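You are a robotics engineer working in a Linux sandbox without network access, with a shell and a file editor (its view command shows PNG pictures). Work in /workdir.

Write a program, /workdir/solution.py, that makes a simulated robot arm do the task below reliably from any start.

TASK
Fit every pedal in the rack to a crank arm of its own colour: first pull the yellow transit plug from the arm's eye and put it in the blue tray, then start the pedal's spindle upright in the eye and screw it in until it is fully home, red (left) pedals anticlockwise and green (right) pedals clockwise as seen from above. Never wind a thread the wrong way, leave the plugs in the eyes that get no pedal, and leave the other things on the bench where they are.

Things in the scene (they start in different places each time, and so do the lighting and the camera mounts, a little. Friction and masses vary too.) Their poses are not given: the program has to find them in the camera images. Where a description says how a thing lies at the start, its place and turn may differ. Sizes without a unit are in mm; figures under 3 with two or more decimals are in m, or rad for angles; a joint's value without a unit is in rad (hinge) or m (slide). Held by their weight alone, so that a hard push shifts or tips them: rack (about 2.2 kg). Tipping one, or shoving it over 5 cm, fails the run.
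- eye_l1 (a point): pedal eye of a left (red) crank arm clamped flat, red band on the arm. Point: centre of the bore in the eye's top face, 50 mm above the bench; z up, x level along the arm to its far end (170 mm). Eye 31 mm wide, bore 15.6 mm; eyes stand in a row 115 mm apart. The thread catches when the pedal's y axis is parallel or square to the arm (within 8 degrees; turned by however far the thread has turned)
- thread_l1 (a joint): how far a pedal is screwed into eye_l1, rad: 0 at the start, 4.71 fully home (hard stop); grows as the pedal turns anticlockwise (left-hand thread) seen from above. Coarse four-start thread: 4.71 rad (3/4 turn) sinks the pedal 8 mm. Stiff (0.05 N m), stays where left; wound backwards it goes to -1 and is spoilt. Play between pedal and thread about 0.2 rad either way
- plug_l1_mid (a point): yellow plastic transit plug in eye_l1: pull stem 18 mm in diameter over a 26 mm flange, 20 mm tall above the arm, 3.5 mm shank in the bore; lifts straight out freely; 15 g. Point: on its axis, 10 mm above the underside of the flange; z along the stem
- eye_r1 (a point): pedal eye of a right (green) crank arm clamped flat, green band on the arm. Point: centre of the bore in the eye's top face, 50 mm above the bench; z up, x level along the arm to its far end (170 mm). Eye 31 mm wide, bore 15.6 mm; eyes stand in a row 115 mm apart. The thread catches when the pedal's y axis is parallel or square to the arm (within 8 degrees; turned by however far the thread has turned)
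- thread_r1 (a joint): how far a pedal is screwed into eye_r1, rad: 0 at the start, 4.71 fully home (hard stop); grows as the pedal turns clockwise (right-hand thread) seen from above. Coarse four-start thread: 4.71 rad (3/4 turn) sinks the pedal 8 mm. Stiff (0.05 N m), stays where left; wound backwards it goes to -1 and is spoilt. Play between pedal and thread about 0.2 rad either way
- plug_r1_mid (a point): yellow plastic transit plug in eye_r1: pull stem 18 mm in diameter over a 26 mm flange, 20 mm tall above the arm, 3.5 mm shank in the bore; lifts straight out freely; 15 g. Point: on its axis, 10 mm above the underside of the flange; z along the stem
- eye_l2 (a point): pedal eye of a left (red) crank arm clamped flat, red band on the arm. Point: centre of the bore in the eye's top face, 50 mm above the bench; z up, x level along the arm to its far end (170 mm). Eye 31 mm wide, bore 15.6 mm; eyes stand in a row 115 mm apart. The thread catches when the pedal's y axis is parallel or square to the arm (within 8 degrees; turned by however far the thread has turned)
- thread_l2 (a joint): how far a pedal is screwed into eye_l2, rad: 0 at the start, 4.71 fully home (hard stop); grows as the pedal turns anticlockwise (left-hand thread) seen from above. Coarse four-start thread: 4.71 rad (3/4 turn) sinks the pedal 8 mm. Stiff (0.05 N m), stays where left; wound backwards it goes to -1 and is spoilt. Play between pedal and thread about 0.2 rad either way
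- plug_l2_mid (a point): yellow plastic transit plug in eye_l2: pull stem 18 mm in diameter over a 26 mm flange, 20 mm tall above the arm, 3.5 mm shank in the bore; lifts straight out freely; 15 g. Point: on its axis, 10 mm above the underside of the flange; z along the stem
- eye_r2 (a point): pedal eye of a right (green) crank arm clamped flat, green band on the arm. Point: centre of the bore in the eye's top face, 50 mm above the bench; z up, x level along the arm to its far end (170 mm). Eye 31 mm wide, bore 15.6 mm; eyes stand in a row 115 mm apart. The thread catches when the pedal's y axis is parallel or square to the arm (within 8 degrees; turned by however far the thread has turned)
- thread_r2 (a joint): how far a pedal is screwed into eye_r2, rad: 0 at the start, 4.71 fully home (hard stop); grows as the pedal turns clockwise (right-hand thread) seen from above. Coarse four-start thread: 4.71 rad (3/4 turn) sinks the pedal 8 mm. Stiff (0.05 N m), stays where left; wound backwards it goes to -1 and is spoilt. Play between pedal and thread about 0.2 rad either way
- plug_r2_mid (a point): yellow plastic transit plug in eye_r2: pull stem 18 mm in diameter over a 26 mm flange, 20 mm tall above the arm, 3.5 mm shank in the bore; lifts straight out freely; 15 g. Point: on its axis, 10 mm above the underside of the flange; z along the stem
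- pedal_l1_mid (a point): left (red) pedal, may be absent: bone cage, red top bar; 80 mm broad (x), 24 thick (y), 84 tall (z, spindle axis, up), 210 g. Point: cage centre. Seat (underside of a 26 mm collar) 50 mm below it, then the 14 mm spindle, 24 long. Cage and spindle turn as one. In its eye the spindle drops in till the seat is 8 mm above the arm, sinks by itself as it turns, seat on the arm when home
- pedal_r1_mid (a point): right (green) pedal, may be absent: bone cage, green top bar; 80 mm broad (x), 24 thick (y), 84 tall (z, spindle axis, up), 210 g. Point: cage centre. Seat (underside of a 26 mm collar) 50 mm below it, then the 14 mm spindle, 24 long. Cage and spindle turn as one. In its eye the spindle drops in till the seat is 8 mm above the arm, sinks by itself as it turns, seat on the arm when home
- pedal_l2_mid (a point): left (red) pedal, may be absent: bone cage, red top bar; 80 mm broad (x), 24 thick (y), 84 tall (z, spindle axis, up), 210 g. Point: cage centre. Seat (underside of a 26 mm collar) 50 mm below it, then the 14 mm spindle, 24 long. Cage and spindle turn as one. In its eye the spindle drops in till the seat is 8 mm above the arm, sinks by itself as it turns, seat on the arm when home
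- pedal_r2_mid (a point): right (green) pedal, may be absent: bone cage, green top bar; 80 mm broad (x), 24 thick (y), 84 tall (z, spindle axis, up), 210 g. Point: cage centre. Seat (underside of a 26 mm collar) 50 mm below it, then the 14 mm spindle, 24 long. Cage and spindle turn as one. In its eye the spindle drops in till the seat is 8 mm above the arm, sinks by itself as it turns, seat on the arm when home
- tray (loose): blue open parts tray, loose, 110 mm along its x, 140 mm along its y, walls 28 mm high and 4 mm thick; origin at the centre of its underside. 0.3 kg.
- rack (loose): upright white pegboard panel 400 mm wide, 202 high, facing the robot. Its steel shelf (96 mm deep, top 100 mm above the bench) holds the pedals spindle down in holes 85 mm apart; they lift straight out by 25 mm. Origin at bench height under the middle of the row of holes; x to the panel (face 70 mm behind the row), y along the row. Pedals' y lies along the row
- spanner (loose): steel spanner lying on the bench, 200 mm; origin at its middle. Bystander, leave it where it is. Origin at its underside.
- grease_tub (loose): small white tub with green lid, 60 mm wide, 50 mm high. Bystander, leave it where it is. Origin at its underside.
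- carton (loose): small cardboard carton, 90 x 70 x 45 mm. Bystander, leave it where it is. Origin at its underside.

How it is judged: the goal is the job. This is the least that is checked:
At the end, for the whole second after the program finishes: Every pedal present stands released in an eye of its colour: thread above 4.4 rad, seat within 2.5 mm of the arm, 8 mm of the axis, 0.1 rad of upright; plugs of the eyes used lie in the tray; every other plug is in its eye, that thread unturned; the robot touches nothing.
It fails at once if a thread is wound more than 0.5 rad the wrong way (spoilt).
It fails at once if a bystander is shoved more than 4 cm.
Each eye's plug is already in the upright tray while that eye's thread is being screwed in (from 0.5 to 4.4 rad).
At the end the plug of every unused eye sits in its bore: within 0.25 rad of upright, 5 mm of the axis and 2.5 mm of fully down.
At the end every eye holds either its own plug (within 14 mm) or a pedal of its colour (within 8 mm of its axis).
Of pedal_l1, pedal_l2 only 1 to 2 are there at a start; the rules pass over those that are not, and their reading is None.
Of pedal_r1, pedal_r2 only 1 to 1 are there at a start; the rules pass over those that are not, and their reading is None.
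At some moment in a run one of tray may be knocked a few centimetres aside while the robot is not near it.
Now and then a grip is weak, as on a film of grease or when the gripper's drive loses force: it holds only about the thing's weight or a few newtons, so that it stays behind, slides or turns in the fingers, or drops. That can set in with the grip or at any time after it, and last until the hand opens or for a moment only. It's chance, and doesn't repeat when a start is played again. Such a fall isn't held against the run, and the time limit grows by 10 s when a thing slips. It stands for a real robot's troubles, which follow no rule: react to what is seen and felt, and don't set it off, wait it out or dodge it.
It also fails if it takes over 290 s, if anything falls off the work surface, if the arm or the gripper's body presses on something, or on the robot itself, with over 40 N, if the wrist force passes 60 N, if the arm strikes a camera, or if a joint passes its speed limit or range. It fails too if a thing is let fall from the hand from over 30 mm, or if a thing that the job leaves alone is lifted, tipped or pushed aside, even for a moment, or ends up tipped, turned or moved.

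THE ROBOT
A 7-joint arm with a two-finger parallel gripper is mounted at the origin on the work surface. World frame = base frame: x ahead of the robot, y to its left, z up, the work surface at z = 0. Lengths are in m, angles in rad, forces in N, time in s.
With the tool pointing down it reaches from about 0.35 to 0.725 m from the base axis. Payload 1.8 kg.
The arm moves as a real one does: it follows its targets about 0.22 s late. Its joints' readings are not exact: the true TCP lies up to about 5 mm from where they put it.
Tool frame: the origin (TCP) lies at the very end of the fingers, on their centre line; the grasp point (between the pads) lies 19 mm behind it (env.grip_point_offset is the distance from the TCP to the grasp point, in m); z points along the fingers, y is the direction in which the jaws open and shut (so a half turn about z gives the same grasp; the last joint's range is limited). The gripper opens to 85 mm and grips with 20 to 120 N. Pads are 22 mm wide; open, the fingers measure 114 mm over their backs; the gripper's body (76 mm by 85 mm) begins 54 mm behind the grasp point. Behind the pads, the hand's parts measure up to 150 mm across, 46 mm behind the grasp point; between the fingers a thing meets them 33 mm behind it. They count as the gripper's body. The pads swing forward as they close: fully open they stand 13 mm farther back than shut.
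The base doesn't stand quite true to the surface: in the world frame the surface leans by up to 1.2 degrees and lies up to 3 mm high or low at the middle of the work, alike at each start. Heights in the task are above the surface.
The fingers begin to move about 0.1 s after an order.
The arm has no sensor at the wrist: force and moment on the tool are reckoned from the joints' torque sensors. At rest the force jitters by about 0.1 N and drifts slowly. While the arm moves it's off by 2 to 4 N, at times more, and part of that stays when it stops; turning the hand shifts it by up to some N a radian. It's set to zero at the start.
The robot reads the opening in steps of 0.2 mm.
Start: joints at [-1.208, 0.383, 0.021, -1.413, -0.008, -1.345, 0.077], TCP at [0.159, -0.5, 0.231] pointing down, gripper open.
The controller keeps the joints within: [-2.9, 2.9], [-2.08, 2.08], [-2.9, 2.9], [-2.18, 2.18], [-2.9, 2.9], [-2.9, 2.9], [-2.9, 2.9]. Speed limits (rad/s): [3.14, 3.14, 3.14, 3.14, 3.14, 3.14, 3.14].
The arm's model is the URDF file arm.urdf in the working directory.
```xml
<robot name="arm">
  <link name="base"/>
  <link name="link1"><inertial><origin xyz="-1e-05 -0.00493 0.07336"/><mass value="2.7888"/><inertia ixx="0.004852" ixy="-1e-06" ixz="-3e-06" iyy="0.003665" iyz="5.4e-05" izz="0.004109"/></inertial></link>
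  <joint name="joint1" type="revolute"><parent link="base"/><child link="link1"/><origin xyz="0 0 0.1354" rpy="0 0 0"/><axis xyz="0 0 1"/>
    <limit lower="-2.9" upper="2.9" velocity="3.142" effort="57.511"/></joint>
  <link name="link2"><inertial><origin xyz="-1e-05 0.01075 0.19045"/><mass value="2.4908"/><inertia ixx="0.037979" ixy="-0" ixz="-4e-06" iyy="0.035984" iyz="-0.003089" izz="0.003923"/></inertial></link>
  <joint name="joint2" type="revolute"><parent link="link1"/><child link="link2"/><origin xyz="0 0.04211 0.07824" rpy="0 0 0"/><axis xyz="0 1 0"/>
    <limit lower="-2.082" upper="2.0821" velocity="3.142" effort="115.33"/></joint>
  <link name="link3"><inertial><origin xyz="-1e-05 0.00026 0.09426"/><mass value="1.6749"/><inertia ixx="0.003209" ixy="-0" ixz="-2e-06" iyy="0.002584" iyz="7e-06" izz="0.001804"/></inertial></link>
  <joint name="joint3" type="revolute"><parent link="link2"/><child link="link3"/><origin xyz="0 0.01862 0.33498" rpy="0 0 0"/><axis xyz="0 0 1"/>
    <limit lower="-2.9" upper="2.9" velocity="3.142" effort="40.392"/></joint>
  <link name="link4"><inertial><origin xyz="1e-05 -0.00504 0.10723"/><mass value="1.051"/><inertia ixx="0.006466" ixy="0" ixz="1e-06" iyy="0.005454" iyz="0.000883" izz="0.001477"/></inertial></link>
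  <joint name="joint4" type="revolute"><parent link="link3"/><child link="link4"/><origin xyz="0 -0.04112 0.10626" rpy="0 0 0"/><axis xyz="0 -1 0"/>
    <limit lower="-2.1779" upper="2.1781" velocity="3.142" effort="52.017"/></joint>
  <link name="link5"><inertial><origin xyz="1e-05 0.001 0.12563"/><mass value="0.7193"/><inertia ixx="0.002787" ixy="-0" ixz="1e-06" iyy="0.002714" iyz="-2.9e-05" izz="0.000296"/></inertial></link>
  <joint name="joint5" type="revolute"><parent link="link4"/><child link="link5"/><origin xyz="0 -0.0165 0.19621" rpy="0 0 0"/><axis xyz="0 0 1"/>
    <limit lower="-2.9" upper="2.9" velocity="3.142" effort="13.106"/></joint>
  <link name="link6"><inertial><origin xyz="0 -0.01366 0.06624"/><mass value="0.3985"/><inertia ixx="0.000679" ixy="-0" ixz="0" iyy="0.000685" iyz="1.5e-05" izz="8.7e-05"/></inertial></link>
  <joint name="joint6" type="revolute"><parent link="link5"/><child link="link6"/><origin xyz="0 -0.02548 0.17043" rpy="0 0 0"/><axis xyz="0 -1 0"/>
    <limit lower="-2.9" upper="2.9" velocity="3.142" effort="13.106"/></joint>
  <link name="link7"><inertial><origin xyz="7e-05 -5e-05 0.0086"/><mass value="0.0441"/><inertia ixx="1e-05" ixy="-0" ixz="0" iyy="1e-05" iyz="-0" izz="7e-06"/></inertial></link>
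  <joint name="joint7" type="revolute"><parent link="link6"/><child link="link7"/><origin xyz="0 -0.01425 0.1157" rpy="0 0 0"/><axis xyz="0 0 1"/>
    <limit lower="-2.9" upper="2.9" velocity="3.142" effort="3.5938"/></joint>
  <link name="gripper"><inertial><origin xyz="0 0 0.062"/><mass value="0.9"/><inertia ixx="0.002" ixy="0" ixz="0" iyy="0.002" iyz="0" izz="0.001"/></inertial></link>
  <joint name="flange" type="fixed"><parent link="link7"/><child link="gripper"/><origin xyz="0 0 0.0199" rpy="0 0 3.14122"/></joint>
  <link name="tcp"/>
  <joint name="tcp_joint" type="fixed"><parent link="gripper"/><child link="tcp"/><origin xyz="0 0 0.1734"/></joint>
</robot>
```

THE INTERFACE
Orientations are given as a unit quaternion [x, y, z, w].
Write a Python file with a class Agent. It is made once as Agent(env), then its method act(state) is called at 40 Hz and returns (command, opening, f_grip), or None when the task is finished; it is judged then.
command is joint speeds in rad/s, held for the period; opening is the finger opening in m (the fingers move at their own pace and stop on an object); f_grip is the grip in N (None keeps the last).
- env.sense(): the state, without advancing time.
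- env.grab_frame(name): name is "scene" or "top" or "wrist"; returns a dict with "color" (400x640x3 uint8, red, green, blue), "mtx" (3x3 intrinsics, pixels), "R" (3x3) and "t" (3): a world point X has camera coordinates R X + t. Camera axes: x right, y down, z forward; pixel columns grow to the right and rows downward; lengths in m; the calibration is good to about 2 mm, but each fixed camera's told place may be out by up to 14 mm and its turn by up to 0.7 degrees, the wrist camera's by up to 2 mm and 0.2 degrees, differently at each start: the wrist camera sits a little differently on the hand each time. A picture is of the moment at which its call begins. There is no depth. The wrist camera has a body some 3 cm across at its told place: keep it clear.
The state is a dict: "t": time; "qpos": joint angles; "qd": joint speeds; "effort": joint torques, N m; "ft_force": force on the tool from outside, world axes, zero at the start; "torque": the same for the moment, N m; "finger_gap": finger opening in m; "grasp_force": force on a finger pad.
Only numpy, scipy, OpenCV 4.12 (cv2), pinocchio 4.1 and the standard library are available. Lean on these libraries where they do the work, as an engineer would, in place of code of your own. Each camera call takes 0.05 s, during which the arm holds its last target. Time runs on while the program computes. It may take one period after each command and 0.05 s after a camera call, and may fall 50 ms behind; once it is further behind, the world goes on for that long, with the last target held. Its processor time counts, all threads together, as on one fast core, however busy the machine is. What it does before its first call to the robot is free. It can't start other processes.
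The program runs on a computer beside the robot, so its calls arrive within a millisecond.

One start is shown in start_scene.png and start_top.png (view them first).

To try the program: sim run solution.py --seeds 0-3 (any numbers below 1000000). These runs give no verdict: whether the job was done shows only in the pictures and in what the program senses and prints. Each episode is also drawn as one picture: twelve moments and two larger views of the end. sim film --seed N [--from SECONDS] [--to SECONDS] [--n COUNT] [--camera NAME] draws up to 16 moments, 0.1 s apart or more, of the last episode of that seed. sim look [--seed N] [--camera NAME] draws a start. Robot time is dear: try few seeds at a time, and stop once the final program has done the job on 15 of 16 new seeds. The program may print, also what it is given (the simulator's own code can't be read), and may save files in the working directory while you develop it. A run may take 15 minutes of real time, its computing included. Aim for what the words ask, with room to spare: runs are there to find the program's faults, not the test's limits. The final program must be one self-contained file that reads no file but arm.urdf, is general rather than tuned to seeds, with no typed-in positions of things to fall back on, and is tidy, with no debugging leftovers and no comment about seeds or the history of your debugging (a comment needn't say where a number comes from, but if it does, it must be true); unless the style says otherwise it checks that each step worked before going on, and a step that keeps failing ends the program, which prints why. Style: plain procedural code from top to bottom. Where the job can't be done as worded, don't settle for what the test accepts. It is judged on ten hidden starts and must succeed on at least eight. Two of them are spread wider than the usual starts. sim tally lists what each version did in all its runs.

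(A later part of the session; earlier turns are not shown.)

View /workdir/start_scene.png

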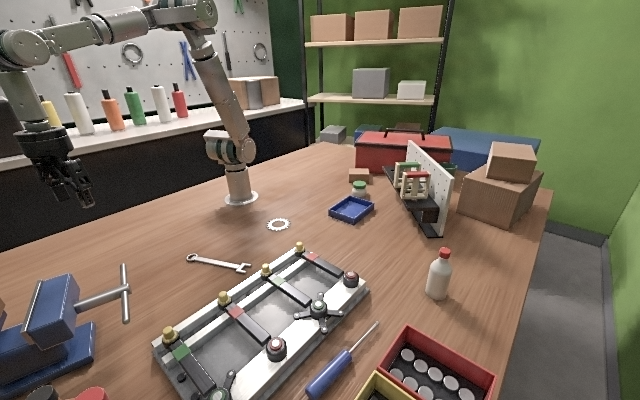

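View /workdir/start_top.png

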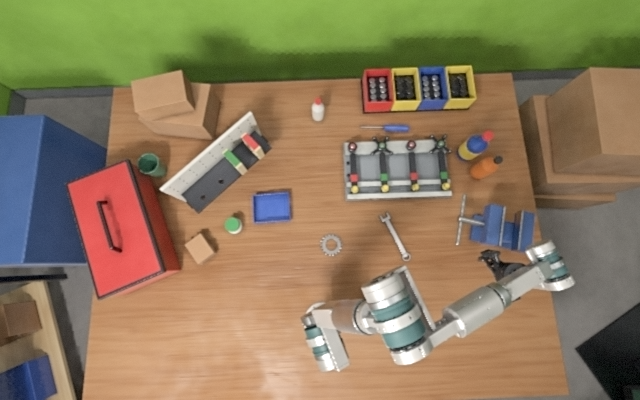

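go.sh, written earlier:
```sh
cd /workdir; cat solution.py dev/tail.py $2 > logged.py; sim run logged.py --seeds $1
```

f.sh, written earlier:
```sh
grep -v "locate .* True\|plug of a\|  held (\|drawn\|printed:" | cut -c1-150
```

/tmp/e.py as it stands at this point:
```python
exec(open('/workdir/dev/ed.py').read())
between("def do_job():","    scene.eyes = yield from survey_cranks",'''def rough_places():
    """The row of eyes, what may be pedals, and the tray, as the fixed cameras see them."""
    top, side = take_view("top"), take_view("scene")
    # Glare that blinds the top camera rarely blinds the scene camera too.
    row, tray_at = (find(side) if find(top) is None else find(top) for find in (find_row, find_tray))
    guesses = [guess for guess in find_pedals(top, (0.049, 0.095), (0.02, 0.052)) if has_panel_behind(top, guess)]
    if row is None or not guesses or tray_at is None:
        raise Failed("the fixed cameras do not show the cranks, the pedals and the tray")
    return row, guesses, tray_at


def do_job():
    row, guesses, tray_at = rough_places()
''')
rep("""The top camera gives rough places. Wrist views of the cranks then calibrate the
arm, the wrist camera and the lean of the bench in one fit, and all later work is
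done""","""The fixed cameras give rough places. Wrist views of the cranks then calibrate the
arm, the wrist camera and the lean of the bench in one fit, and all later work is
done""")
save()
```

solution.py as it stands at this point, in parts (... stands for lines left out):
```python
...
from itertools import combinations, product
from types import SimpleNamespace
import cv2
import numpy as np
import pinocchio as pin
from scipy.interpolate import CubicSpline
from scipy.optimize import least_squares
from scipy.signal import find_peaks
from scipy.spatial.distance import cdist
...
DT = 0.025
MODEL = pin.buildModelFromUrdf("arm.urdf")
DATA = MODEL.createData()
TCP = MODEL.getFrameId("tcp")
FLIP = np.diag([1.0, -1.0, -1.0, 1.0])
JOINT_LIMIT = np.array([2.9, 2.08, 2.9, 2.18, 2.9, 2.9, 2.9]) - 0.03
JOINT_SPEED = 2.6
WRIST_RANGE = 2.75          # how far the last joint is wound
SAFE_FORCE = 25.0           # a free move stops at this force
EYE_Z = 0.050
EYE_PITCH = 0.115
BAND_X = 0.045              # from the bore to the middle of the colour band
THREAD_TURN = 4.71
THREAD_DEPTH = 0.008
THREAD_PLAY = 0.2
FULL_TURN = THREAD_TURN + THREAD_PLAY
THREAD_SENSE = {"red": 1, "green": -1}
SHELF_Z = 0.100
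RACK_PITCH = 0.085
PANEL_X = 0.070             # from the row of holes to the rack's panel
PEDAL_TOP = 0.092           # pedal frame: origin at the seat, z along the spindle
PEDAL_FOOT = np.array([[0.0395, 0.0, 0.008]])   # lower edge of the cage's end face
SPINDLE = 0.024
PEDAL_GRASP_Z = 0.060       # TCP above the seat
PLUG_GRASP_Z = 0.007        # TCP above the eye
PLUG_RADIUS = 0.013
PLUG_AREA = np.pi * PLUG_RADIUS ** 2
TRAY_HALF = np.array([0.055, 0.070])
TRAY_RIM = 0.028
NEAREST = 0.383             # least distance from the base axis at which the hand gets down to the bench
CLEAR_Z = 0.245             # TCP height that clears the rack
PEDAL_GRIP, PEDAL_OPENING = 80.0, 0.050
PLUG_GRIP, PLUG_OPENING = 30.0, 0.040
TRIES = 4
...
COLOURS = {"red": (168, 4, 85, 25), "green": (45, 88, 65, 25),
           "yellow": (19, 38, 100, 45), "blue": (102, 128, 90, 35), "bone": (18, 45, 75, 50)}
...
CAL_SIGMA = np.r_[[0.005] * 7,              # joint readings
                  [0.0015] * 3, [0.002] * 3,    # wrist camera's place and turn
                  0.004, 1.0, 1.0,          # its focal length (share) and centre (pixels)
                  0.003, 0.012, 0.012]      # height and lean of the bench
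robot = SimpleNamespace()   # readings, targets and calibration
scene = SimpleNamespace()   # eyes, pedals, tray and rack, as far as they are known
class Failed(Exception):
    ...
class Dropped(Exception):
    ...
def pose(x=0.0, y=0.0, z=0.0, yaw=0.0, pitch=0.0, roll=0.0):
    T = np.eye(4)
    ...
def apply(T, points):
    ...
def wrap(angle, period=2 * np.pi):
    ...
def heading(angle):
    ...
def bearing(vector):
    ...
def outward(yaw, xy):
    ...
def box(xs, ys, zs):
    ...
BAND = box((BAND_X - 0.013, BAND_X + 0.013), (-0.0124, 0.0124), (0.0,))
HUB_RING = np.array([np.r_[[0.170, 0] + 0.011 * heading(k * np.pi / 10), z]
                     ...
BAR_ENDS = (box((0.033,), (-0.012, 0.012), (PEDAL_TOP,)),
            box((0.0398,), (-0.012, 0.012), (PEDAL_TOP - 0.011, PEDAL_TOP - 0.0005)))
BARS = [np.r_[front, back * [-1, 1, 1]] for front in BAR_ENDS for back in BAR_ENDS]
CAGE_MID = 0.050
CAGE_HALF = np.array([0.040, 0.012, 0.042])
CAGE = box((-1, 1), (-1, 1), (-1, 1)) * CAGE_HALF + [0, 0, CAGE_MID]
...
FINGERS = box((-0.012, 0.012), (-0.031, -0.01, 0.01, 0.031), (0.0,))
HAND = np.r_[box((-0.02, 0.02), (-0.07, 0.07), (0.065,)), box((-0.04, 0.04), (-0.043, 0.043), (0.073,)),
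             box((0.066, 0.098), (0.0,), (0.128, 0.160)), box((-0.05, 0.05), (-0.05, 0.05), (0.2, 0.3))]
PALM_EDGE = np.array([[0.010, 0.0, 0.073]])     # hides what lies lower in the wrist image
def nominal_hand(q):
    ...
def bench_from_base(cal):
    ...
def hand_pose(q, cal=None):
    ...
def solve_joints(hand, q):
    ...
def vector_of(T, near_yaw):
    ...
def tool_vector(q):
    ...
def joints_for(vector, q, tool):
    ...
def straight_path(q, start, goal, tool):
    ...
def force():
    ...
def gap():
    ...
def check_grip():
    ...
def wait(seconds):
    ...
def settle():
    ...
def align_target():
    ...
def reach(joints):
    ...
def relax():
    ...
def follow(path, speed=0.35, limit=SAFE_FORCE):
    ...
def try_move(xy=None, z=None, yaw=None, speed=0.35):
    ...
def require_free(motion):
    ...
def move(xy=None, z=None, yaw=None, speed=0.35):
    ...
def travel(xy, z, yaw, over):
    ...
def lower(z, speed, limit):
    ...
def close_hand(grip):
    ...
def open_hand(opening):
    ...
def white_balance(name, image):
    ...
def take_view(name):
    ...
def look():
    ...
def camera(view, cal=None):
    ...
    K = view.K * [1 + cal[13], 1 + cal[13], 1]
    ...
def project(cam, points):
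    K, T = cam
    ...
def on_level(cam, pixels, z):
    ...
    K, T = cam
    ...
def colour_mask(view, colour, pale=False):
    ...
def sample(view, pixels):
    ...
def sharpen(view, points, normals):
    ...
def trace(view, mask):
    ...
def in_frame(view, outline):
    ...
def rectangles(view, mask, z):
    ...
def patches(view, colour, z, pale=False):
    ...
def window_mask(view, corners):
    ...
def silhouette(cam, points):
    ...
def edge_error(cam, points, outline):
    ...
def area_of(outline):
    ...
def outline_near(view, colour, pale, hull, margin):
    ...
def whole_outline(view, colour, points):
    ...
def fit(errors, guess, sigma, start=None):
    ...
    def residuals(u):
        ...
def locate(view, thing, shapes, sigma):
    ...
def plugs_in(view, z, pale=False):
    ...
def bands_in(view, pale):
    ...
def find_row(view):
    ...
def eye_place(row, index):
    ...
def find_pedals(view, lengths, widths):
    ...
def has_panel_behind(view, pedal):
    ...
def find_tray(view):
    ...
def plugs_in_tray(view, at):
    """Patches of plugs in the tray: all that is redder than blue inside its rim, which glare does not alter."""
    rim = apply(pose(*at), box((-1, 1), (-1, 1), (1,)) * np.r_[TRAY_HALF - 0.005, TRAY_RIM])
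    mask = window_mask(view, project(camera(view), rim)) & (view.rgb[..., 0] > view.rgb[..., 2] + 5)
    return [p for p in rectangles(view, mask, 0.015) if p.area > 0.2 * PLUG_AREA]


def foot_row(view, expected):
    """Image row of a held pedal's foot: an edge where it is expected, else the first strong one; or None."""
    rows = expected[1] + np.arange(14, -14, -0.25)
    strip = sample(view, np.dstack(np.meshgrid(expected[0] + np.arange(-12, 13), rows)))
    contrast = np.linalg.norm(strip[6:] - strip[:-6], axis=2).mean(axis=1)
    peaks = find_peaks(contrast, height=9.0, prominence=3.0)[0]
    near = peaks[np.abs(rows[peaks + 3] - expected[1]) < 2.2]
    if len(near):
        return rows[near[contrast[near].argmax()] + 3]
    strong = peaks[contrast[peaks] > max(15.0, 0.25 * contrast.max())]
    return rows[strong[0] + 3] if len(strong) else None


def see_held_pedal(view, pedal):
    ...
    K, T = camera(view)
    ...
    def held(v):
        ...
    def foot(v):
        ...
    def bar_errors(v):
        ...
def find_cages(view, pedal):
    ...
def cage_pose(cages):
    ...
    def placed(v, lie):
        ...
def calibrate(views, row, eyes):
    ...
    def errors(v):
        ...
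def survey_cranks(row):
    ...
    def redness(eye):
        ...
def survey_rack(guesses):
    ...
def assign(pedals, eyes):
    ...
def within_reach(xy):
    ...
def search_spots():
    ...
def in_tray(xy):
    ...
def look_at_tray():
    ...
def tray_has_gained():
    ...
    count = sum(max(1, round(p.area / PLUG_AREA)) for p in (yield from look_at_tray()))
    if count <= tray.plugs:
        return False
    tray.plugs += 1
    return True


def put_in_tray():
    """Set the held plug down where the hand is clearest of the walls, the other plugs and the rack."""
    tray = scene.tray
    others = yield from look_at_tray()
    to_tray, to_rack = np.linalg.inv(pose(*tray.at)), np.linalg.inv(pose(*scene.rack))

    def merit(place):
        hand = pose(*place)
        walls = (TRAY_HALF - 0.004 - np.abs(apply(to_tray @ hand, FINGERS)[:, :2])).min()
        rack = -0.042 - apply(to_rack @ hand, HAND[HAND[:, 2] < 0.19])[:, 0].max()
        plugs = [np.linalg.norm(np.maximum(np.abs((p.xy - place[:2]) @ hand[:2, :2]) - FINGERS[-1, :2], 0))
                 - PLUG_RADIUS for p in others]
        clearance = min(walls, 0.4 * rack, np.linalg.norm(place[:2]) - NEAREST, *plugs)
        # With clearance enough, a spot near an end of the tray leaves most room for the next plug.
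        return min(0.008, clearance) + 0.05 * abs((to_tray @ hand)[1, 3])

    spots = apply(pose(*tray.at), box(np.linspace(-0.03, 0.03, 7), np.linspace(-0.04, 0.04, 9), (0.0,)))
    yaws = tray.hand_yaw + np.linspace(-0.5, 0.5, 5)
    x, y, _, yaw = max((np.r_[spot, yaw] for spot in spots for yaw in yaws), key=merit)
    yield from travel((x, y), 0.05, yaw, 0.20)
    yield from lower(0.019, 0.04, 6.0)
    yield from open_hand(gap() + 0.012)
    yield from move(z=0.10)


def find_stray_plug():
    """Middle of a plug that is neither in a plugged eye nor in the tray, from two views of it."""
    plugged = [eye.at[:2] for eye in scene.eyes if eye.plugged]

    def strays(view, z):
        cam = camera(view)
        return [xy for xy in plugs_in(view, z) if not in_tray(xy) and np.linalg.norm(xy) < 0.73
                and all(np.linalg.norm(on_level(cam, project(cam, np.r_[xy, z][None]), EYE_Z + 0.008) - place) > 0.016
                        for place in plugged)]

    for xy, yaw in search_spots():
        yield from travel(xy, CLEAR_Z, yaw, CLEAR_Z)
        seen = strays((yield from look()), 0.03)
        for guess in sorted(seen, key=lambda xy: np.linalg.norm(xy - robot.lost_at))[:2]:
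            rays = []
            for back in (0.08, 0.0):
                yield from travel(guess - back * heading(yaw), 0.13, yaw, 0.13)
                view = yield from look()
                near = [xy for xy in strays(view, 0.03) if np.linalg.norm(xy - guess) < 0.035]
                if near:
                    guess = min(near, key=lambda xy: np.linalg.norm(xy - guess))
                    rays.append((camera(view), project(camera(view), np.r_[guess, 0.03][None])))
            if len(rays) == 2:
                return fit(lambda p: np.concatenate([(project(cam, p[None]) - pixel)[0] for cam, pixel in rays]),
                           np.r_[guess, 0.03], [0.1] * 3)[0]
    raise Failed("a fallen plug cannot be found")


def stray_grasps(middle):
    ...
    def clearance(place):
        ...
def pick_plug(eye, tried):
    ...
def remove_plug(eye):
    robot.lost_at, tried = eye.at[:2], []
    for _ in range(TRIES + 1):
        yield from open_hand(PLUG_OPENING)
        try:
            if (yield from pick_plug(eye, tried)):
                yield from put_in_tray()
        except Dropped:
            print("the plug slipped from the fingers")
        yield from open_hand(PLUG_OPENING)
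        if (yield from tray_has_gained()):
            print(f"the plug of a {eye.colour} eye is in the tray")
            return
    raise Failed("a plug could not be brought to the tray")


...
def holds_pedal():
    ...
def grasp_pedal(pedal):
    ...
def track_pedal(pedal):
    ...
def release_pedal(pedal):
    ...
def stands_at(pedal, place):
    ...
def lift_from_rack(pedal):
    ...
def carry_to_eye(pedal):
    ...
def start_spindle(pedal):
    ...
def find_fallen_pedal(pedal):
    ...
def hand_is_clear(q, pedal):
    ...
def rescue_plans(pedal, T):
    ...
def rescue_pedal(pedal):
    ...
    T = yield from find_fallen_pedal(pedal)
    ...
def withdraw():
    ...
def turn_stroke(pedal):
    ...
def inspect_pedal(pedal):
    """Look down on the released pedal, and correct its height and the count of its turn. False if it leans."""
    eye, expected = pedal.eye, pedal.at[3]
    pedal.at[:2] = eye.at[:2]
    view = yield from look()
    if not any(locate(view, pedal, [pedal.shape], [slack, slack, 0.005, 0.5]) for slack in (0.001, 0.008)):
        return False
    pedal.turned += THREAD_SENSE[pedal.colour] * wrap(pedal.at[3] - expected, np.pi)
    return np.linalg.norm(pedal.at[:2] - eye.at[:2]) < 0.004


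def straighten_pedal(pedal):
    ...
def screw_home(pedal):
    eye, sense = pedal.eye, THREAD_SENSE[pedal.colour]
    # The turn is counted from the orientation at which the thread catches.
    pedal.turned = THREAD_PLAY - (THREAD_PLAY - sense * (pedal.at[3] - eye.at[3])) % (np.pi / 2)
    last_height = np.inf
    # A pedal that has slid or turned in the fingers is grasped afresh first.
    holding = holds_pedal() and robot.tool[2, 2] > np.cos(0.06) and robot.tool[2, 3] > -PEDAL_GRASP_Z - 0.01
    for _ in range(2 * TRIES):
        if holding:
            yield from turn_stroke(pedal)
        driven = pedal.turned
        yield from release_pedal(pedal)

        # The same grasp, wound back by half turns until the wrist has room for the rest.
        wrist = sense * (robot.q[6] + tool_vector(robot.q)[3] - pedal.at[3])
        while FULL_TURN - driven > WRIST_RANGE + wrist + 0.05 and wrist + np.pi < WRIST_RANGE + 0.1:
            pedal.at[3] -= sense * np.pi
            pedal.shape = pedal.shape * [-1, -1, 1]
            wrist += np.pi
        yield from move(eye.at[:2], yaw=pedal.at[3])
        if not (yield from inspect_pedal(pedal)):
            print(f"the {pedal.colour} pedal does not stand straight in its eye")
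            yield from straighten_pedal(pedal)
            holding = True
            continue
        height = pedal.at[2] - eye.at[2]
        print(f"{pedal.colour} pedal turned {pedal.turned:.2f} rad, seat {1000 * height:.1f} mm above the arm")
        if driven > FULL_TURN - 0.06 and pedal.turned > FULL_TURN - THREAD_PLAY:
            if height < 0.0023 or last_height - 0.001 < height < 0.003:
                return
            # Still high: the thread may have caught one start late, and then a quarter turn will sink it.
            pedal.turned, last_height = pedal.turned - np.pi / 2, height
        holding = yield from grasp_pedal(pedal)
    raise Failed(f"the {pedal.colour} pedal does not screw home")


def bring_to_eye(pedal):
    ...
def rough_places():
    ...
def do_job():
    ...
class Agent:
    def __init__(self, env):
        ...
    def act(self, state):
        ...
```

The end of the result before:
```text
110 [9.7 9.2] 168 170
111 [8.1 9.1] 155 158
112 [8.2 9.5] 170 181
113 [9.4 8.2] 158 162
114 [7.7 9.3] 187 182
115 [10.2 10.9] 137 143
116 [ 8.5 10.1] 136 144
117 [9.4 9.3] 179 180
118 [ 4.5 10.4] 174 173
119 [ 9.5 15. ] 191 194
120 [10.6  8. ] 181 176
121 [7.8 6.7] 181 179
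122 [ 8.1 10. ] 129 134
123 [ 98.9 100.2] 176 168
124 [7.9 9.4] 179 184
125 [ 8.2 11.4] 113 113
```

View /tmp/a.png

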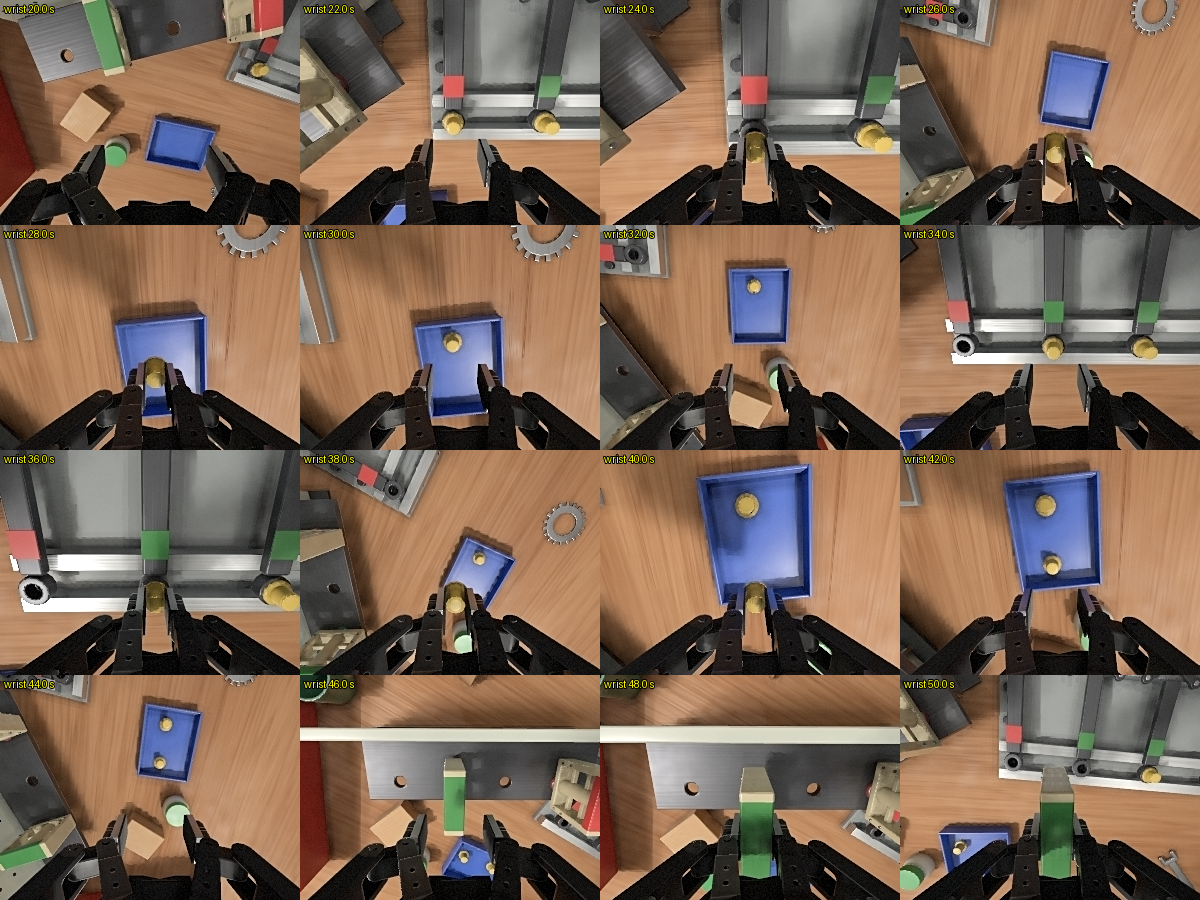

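```bash
cd /workdir && f=$(sim film --seed 119 --from 18 --to 63 --n 16 --camera wrist | sed -n 's/picture: //p'); cp $f /tmp/a.png
```

View /tmp/a.png

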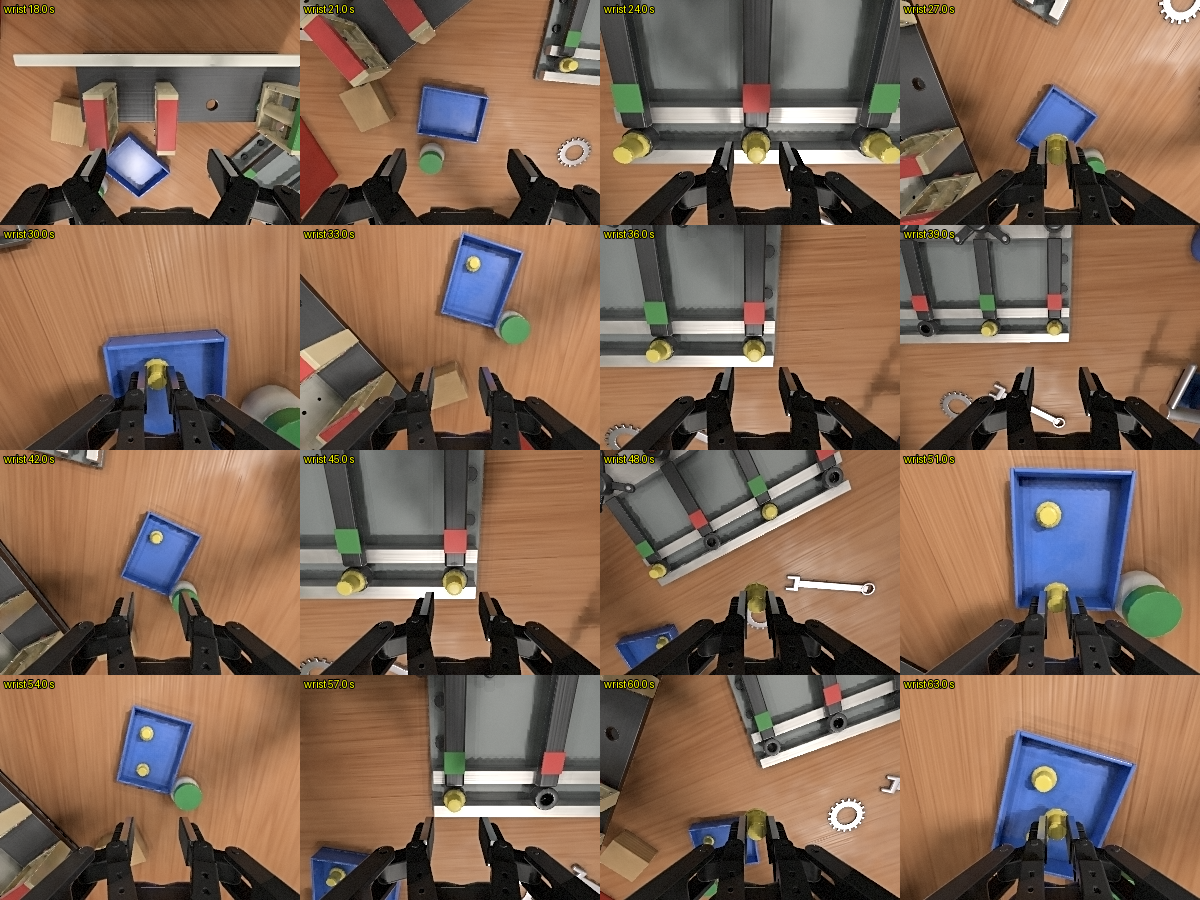

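```bash
cd /workdir && cp solution.py dev/v18.py && cat > /tmp/e.py <<'EOF'
exec(open('/workdir/dev/ed.py').read())
rep('''def foot_row(''','''def blue_beside_tray(view, at):
    """Share of the tray's blue that shows outside the place where the tray is thought to be."""
    def blue_within(margin):
        corners = apply(pose(*at), box((-1, 1), (-1, 1), (0, 1)) * np.r_[TRAY_HALF + margin, TRAY_RIM])
        return np.count_nonzero(colour_mask(view, "blue") & window_mask(view, project(camera(view), corners)))

    return 1 - blue_within(0.005) / (blue_within(0.04) + 1)


def foot_row(''')
rep('''def put_in_tray():
    """Set the held plug down where the hand is clearest of the walls, the other plugs and the rack."""
    tray = scene.tray
    others = yield from look_at_tray()
''','''def tray_spot(others):
    """Hand place (x, y, z, yaw) in the tray that is clearest of the walls, the other plugs and the rack."""
    tray = scene.tray
''')
between("    x, y, _, yaw = max((np.r_[spot","def find_stray_plug",'''    return max((np.r_[spot, yaw] for spot in spots for yaw in yaws), key=merit)


def put_in_tray():
    """Set the held plug down in the tray, starting afresh if the tray is knocked aside on the way."""
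    for _ in range(TRIES):
        x, y, _, yaw = tray_spot((yield from look_at_tray()))
        yield from travel((x, y), 0.055, yaw, 0.20)
        if blue_beside_tray((yield from look()), scene.tray.at) < 0.05:
            yield from lower(0.019, 0.04, 6.0)
            if tool_vector(robot.q)[2] < TRAY_RIM - 0.002:
                yield from open_hand(gap() + 0.012)
                yield from move(z=0.10)
                return
        print("the tray is not where it was seen")
    raise Failed("a plug cannot be lowered into the tray")


''')
rep('''                yield from put_in_tray()
''','''                yield from put_in_tray()
            else:
                print("the plug did not come with the hand")
''')
save()
EOF
python /tmp/e.py; cat > dev/d3.py <<'EOF'

_bb=blue_beside_tray
def blue_beside_tray(v,at):
    r=_bb(v,at);print('   beside',round(r,3),[round(_bb(v,at+np.r_[.015*heading(a),0,0]),2) for a in (0,1.57,3.14,4.71)]);return r
_lw=lower
def lower(z,*a):
    r=yield from _lw(z,*a)
    if z==.019: print('   tray lower',r,round(tool_vector(robot.q)[2],4))
    return r
EOF
bash dev/go.sh 121-121 dev/d3.py > dev/o2.txt;bash dev/go.sh 106-106 dev/d3.py >> dev/o2.txt; bash dev/f.sh < dev/o2.txt
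```

```text
seed 121: ran (106.58 s, 0.31 s of it while the program computed)
  peaks (forces smoothed over 0.04 s; joint_speed as a share of its limit): {'wrist_N': 6.05, 'joint_speed': 0.62}
    10.3 calibrated on 24 sightings, median error 0.19 px
    18.4 pedals in the rack: red, green
    27.5    beside 0.0 [np.float64(0.09), np.float64(0.04), np.float64(0.08), np.float64(0.0)]
    28.6    tray lower False 0.019
    35.9 the plug slipped from the fingers
    48.7    beside 0.0 [np.float64(0.11), np.float64(0.08), np.float64(0.07), np.float64(0.02)]
    49.8    tray lower False 0.019
    72.6 green pedal turned 2.62 rad, seat 3.3 mm above the arm
    78.5 green pedal turned 4.82 rad, seat 0.6 mm above the arm
    98.5 red pedal turned 2.83 rad, seat 2.9 mm above the arm
    104.2 red pedal turned 4.84 rad, seat 0.1 mm above the arm
    105.2 all pedals are home
    105.2 dev/run_e63b.pkl [-0.     -0.0024 -0.0007 -0.0002 -0.0009  0.0024  0.0032 -0.0017  0.0015  0.0003  0.0003 -0.0015  0.0007  0.0001 -0.1807  0
1 run
seed 106: ran (98.28 s, 0.33 s of it while the program computed)
  peaks (forces smoothed over 0.04 s; joint_speed as a share of its limit): {'wrist_N': 7.04, 'joint_speed': 0.62}
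    10.4 calibrated on 25 sightings, median error 0.31 px
    18.7 pedals in the rack: red, green
    27.5    beside 0.0 [np.float64(0.09), np.float64(0.11), np.float64(0.09), np.float64(0.03)]
    28.7    tray lower False 0.019
    40.0    beside 0.0 [np.float64(0.22), np.float64(0.05), np.float64(0.13), np.float64(0.0)]
    41.1    tray lower False 0.019
    49.0    WEAK 34.3 23.6
    49.1    weak ends 75.7 22.6
    64.1 green pedal turned 2.88 rad, seat 2.8 mm above the arm
    69.8 green pedal turned 4.86 rad, seat -0.0 mm above the arm
    90.0 red pedal turned 2.60 rad, seat 4.0 mm above the arm
    95.9 red pedal turned 4.85 rad, seat 0.3 mm above the arm
    96.9 all pedals are home
    96.9 dev/run_518d.pkl [ 0.     -0.0018  0.0006  0.0004 -0.0001  0.0022 -0.     -0.0008  0.0006  0.0001  0.     -0.0003  0.0009 -0.0014 -0.2422  0.
1 run
```

```bash
cd /workdir && sed -i 's/scene.tray.at) < 0.05:/scene.tray.at) < 0.025:/' solution.py && cat dev/d3.py > dev/d4.py && cat >> dev/d4.py <<'EOF'
_ts=tray_spot;_n=[0]
def tray_spot(o):
    _n[0]+=1
    if _n[0] in (1,3): scene.tray.at=scene.tray.at+np.r_[.03*heading(scene.tray.hand_yaw+(1.57 if _n[0]==1 else 0)),0,0];print('   STALE')
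    return _ts(o)
def bring_to_eye(p):
    raise Failed('test ends')
    yield
EOF
bash dev/go.sh 117-117 dev/d4.py | cut -c1-140
```

```text
seed 117: ran (53.29 s, 0.14 s of it while the program computed)
  peaks (forces smoothed over 0.04 s; joint_speed as a share of its limit): {'wrist_N': 13.05, 'joint_speed': 0.61}
  printed:
    10.4 calibrated on 22 sightings, median error 0.20 px
    17.2    locate red True [-0.3  0.6  1.  -3.9] [487.5 322.  101.  823.3] [4, np.float64(0.033)]
    18.6    locate green True [ 1.5  1.   0.1 -3.8] [613.6 207.4 101.2 835.4] [4, np.float64(0.033)]
    18.6 pedals in the rack: red, green
    21.3    locate red True [0.6 0.4 0.  0.1] [457.7 -98.6  50.  -10.4] [4, np.float64(0.032)]
    25.8    STALE
    27.6    beside 0.244 [np.float64(0.36), np.float64(0.35), np.float64(0.1), np.float64(0.27)]
    27.6 the tray is not where it was seen
    31.1    beside 0.001 [np.float64(0.09), np.float64(0.1), np.float64(0.09), np.float64(0.04)]
    32.3    tray lower False 0.019
    34.7 the plug of a red eye is in the tray
    37.6    locate green True [ 0.3  0.  -0.1 -0. ] [ 456.2 -214.    49.9  -10.5] [4, np.float64(0.032)]
    42.1    STALE
    44.1    beside 0.023 [np.float64(0.18), np.float64(0.0), np.float64(0.01), np.float64(0.04)]
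    44.7    tray lower True 0.0389
    44.7 the tray is not where it was seen
    48.2    beside 0.0 [np.float64(0.1), np.float64(0.06), np.float64(0.1), np.float64(0.0)]
    49.4    tray lower False 0.019
    52.0 the plug of a green eye is in the tray
    52.0 giving up: test ends
    52.0 dev/run_347a.pkl [ 0.     -0.0037  0.0008 -0.0006 -0.0007  0.002   0.0019 -0.0004  0.0008 -0.0004 -0.0001 -0.0013 -0.0003 -0.0019  
seed 117 drawn, picture: /workdir/pics/film_63_117.png
1 run
```

```bash
cd /workdir && awk 'length>120{print NR": "length}' solution.py; grep -n -i "seed\|debug\|todo" solution.py; md5sum solution.py && sim run solution.py --seeds 130-135 | tee dev/final1.txt | grep -v "plug of a\|printed\|turned [123]\|drawn\|calibrated"; sim tally | tail -1
```

```text
2f773aef05a4dbf1e9b1daa6ac2938cb  solution.py
seed 130: ran (148.93 s, 0.28 s of it while the program computed)
  peaks (forces smoothed over 0.04 s; joint_speed as a share of its limit): {'wrist_N': 7.03, 'joint_speed': 0.62}
    pedals in the rack: red, red, green
    the plug slipped from the fingers
    green pedal turned 4.82 rad, seat 1.4 mm above the arm
    red pedal turned 4.83 rad, seat 0.8 mm above the arm
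    red pedal turned 4.83 rad, seat 1.3 mm above the arm
    all pedals are home
seed 131: ran (99.44 s, 0.22 s of it while the program computed)
  peaks (forces smoothed over 0.04 s; joint_speed as a share of its limit): {'wrist_N': 5.89, 'joint_speed': 0.62}
    pedals in the rack: red, green
    red pedal turned 4.82 rad, seat 0.1 mm above the arm
    green pedal turned 4.84 rad, seat 0.5 mm above the arm
    all pedals are home
seed 132: ran (100.21 s, 0.18 s of it while the program computed)
  peaks (forces smoothed over 0.04 s; joint_speed as a share of its limit): {'wrist_N': 7.46, 'joint_speed': 0.62}
    pedals in the rack: red, green
    red pedal turned 4.84 rad, seat 0.8 mm above the arm
    green pedal turned 4.81 rad, seat -4.8 mm above the arm
    all pedals are home
seed 133: ran (142.21 s, 0.18 s of it while the program computed)
  peaks (forces smoothed over 0.04 s; joint_speed as a share of its limit): {'wrist_N': 6.9, 'joint_speed': 0.62}
    pedals in the rack: red, red, green
    red pedal turned 4.85 rad, seat 0.6 mm above the arm
    green pedal turned 4.85 rad, seat -0.2 mm above the arm
    red pedal turned 4.85 rad, seat 0.2 mm above the arm
    all pedals are home
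seed 134: ran (99.99 s, 0.24 s of it while the program computed)
  peaks (forces smoothed over 0.04 s; joint_speed as a share of its limit): {'wrist_N': 9.73, 'joint_speed': 0.61}
    pedals in the rack: red, green
    green pedal turned 4.82 rad, seat 1.0 mm above the arm
    red pedal turned 4.85 rad, seat 1.7 mm above the arm
    all pedals are home
seed 135: ran (139.42 s, 0.23 s of it while the program computed)
  peaks (forces smoothed over 0.04 s; joint_speed as a share of its limit): {'wrist_N': 9.52, 'joint_speed': 0.62}
    pedals in the rack: red, red, green
    red pedal turned 4.84 rad, seat 0.5 mm above the arm
    red pedal turned 4.85 rad, seat 0.5 mm above the arm
    green pedal turned 4.83 rad, seat 0.1 mm above the arm
    all pedals are home
6 run
version 21, solution.py as it stands: 6 runs, on seeds 130-135; peak wrist force 10 N, highest fall 2 mm, largest shift of a thing to be left alone 0 mm
```

```bash
cd /workdir && grep -A9 "seed 132: " dev/final1.txt | tail -4; grep -A12 "seed 132: " dev/final1.txt | tail -3; cp pics/film_*_132.png /tmp/b.png; f=$(sim film --seed 132 --from 90 --to 99 --n 6 --camera wrist | sed -n 's/picture: //p'); cp $f /tmp/a.png
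```

View /tmp/a.png

View /tmp/b.png

```text
    the plug of a green eye is in the tray
    red pedal turned 2.29 rad, seat 4.6 mm above the arm
    red pedal turned 4.84 rad, seat 0.8 mm above the arm
    green pedal turned 2.74 rad, seat 3.5 mm above the arm
    green pedal turned 4.81 rad, seat -4.8 mm above the arm
    all pedals are home
seed 133: ran (142.21 s, 0.18 s of it while the program computed)
```

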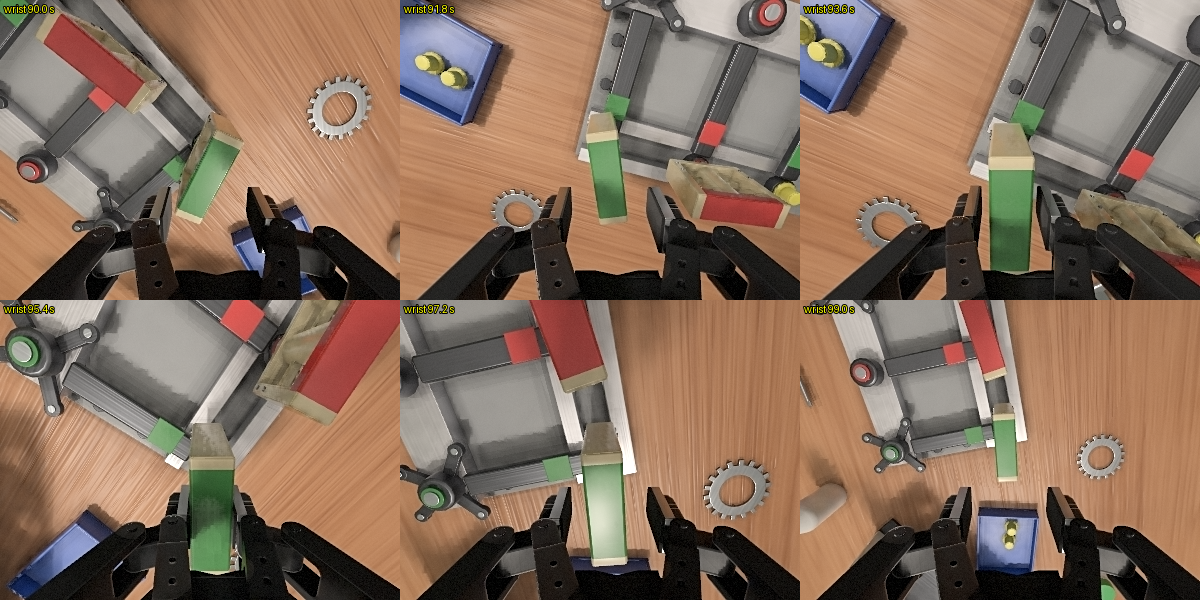

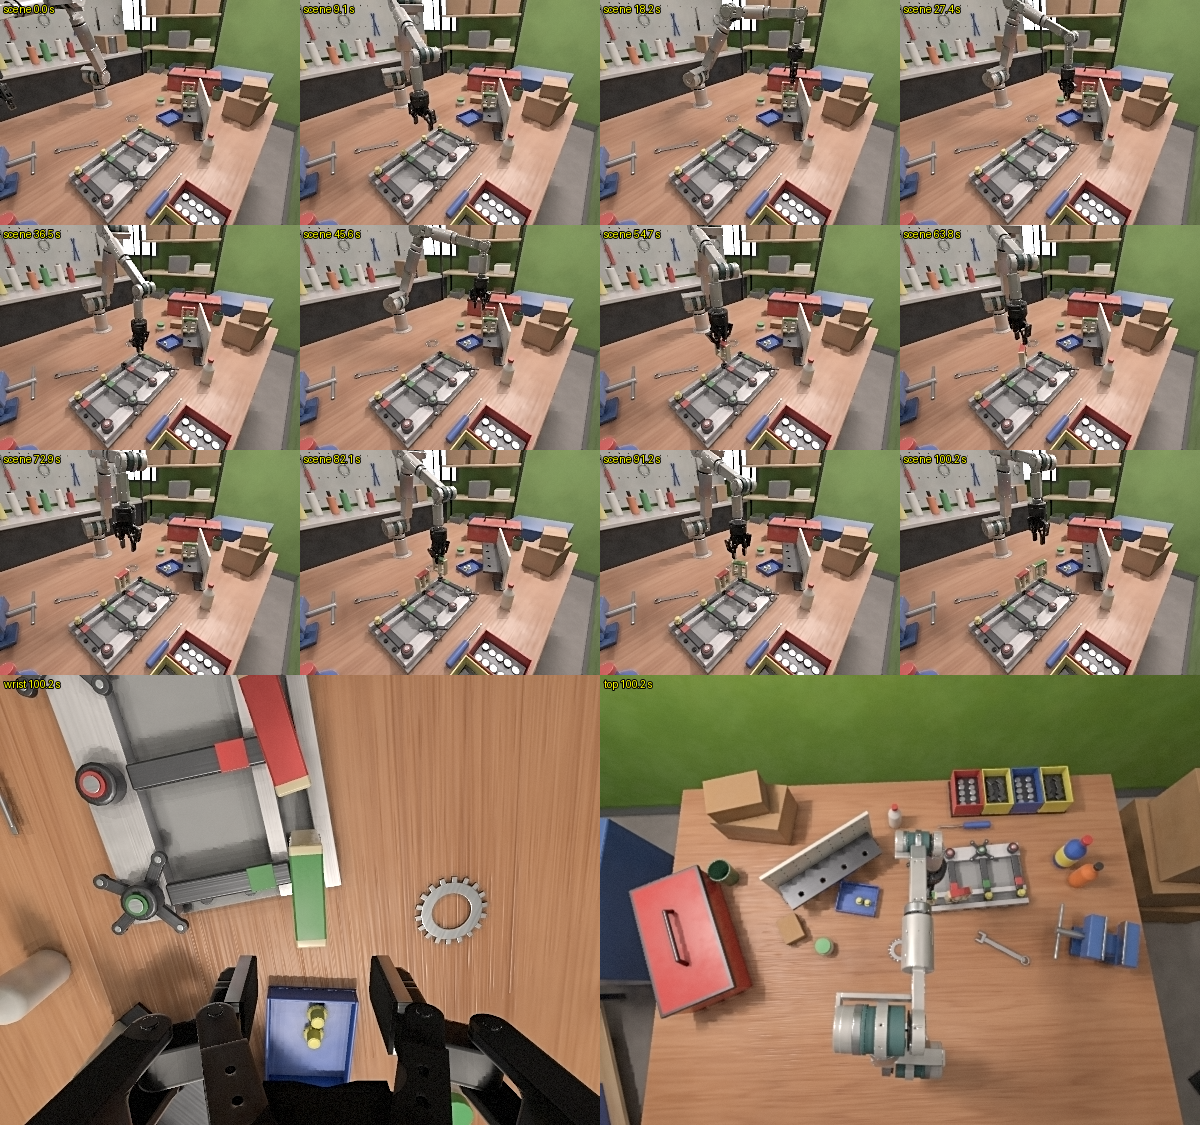

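```bash
cd /workdir && cat > /tmp/e.py <<'EOF'
exec(open('/workdir/dev/ed.py').read())
between("    eye, expected = pedal.eye, pedal.at[3]","    return np.linalg.norm(pedal.at[:2] - eye.at[:2]) < 0.004",'''    eye, seen = pedal.eye, []
    expected = np.r_[eye.at[:2], pedal.at[2:]]
    # Glare on the bar hides it or makes it seem to lie too low; it shifts when the camera does.
    for back in (0.0, 0.035):
        yield from move(eye.at[:2] - back * heading(expected[3]), yaw=expected[3])
        view = yield from look()
        pedal.at = expected.copy()
        if any(locate(view, pedal, [pedal.shape], [slack, slack, 0.005, 0.5]) for slack in (0.001, 0.008)):
            seen.append(pedal.at)
            if pedal.at[2] > eye.at[2] - 0.001:
                break
    if not seen:
        return False
    pedal.at = max(seen, key=lambda at: at[2])
    pedal.turned += THREAD_SENSE[pedal.colour] * wrap(pedal.at[3] - expected[3], np.pi)
''')
rep("""        yield from move(eye.at[:2], yaw=pedal.at[3])
        if not (yield from inspect_pedal""","""        if not (yield from inspect_pedal""")
save()
EOF
python /tmp/e.py; cat solution.py dev/tail.py | sed 's/if pedal.at\[2\] > eye.at\[2\] - 0.001:/if False:/' > logged.py; sim run logged.py --seeds 132-132 | grep -A30 "plug of a green" | grep -v held | cut -c1-140
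```

```text
    45.3 the plug of a green eye is in the tray
    48.1    locate red True [0.2 0.1 0.3 2.7] [498.3 342.6  99.5 576.5] [4, np.float64(0.033)]
    65.7    locate red True [  -0.9    0.6   -0.7 -128.5] [ 478.1 -182.6   54.5 -792.5] [4, np.float64(-0.033)]
    66.9    locate red True [  -0.7    0.6   -0.7 -136.4] [ 478.3 -182.5   54.5 -800.4] [4, np.float64(-0.033)]
    66.9 red pedal turned 2.29 rad, seat 4.6 mm above the arm
    73.1    locate red True [ -0.2  -0.4   0.  -68.4] [ 478.8 -183.6   50.8 1761.4] [4, np.float64(-0.033)]
    74.2    locate red True [ -0.3  -0.4  -0.2 -67.3] [ 478.7 -183.6   50.6 1762.5] [4, np.float64(-0.033)]
    74.2 red pedal turned 4.84 rad, seat 0.9 mm above the arm
    76.9    locate green True [0.1 0.1 0.3 1.4] [590.4 199.5  99.5 579.2] [4, np.float64(0.033)]
    79.2    WEAK 33.7 23.5
    90.7    weak ends 31.8 23.6
    94.4    locate green True [ -0.6  -0.4   0.8 170.5] [471.7 -68.3  53.4 514.6] [4, np.float64(-0.033)]
    95.4    locate green True [ -0.4  -0.2   0.8 170.8] [471.8 -68.2  53.4 514.9] [4, np.float64(-0.033)]
    95.4 green pedal turned 2.69 rad, seat 3.5 mm above the arm
    101.3    locate green True [ -1.3   1.6  -5.3 109.1] [  471.    -66.3    45.  -1591.3] [4, np.float64(-0.033)]
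    102.2    locate green True [-0.6  0.1  0.3 79.9] [  471.7   -67.9    50.6 -1620.5] [4, np.float64(-0.033)]
    102.2 green pedal turned 4.82 rad, seat 0.7 mm above the arm
    103.2 all pedals are home
    103.2 dev/run_75e9.pkl [-0.     -0.0023  0.0024  0.0003 -0.0008  0.0027  0.0014 -0.0011  0.0006  0.      0.0002 -0.0006  0.0012 -0.0005 
seed 132 drawn, picture: /workdir/pics/film_70_132.png
1 run
```

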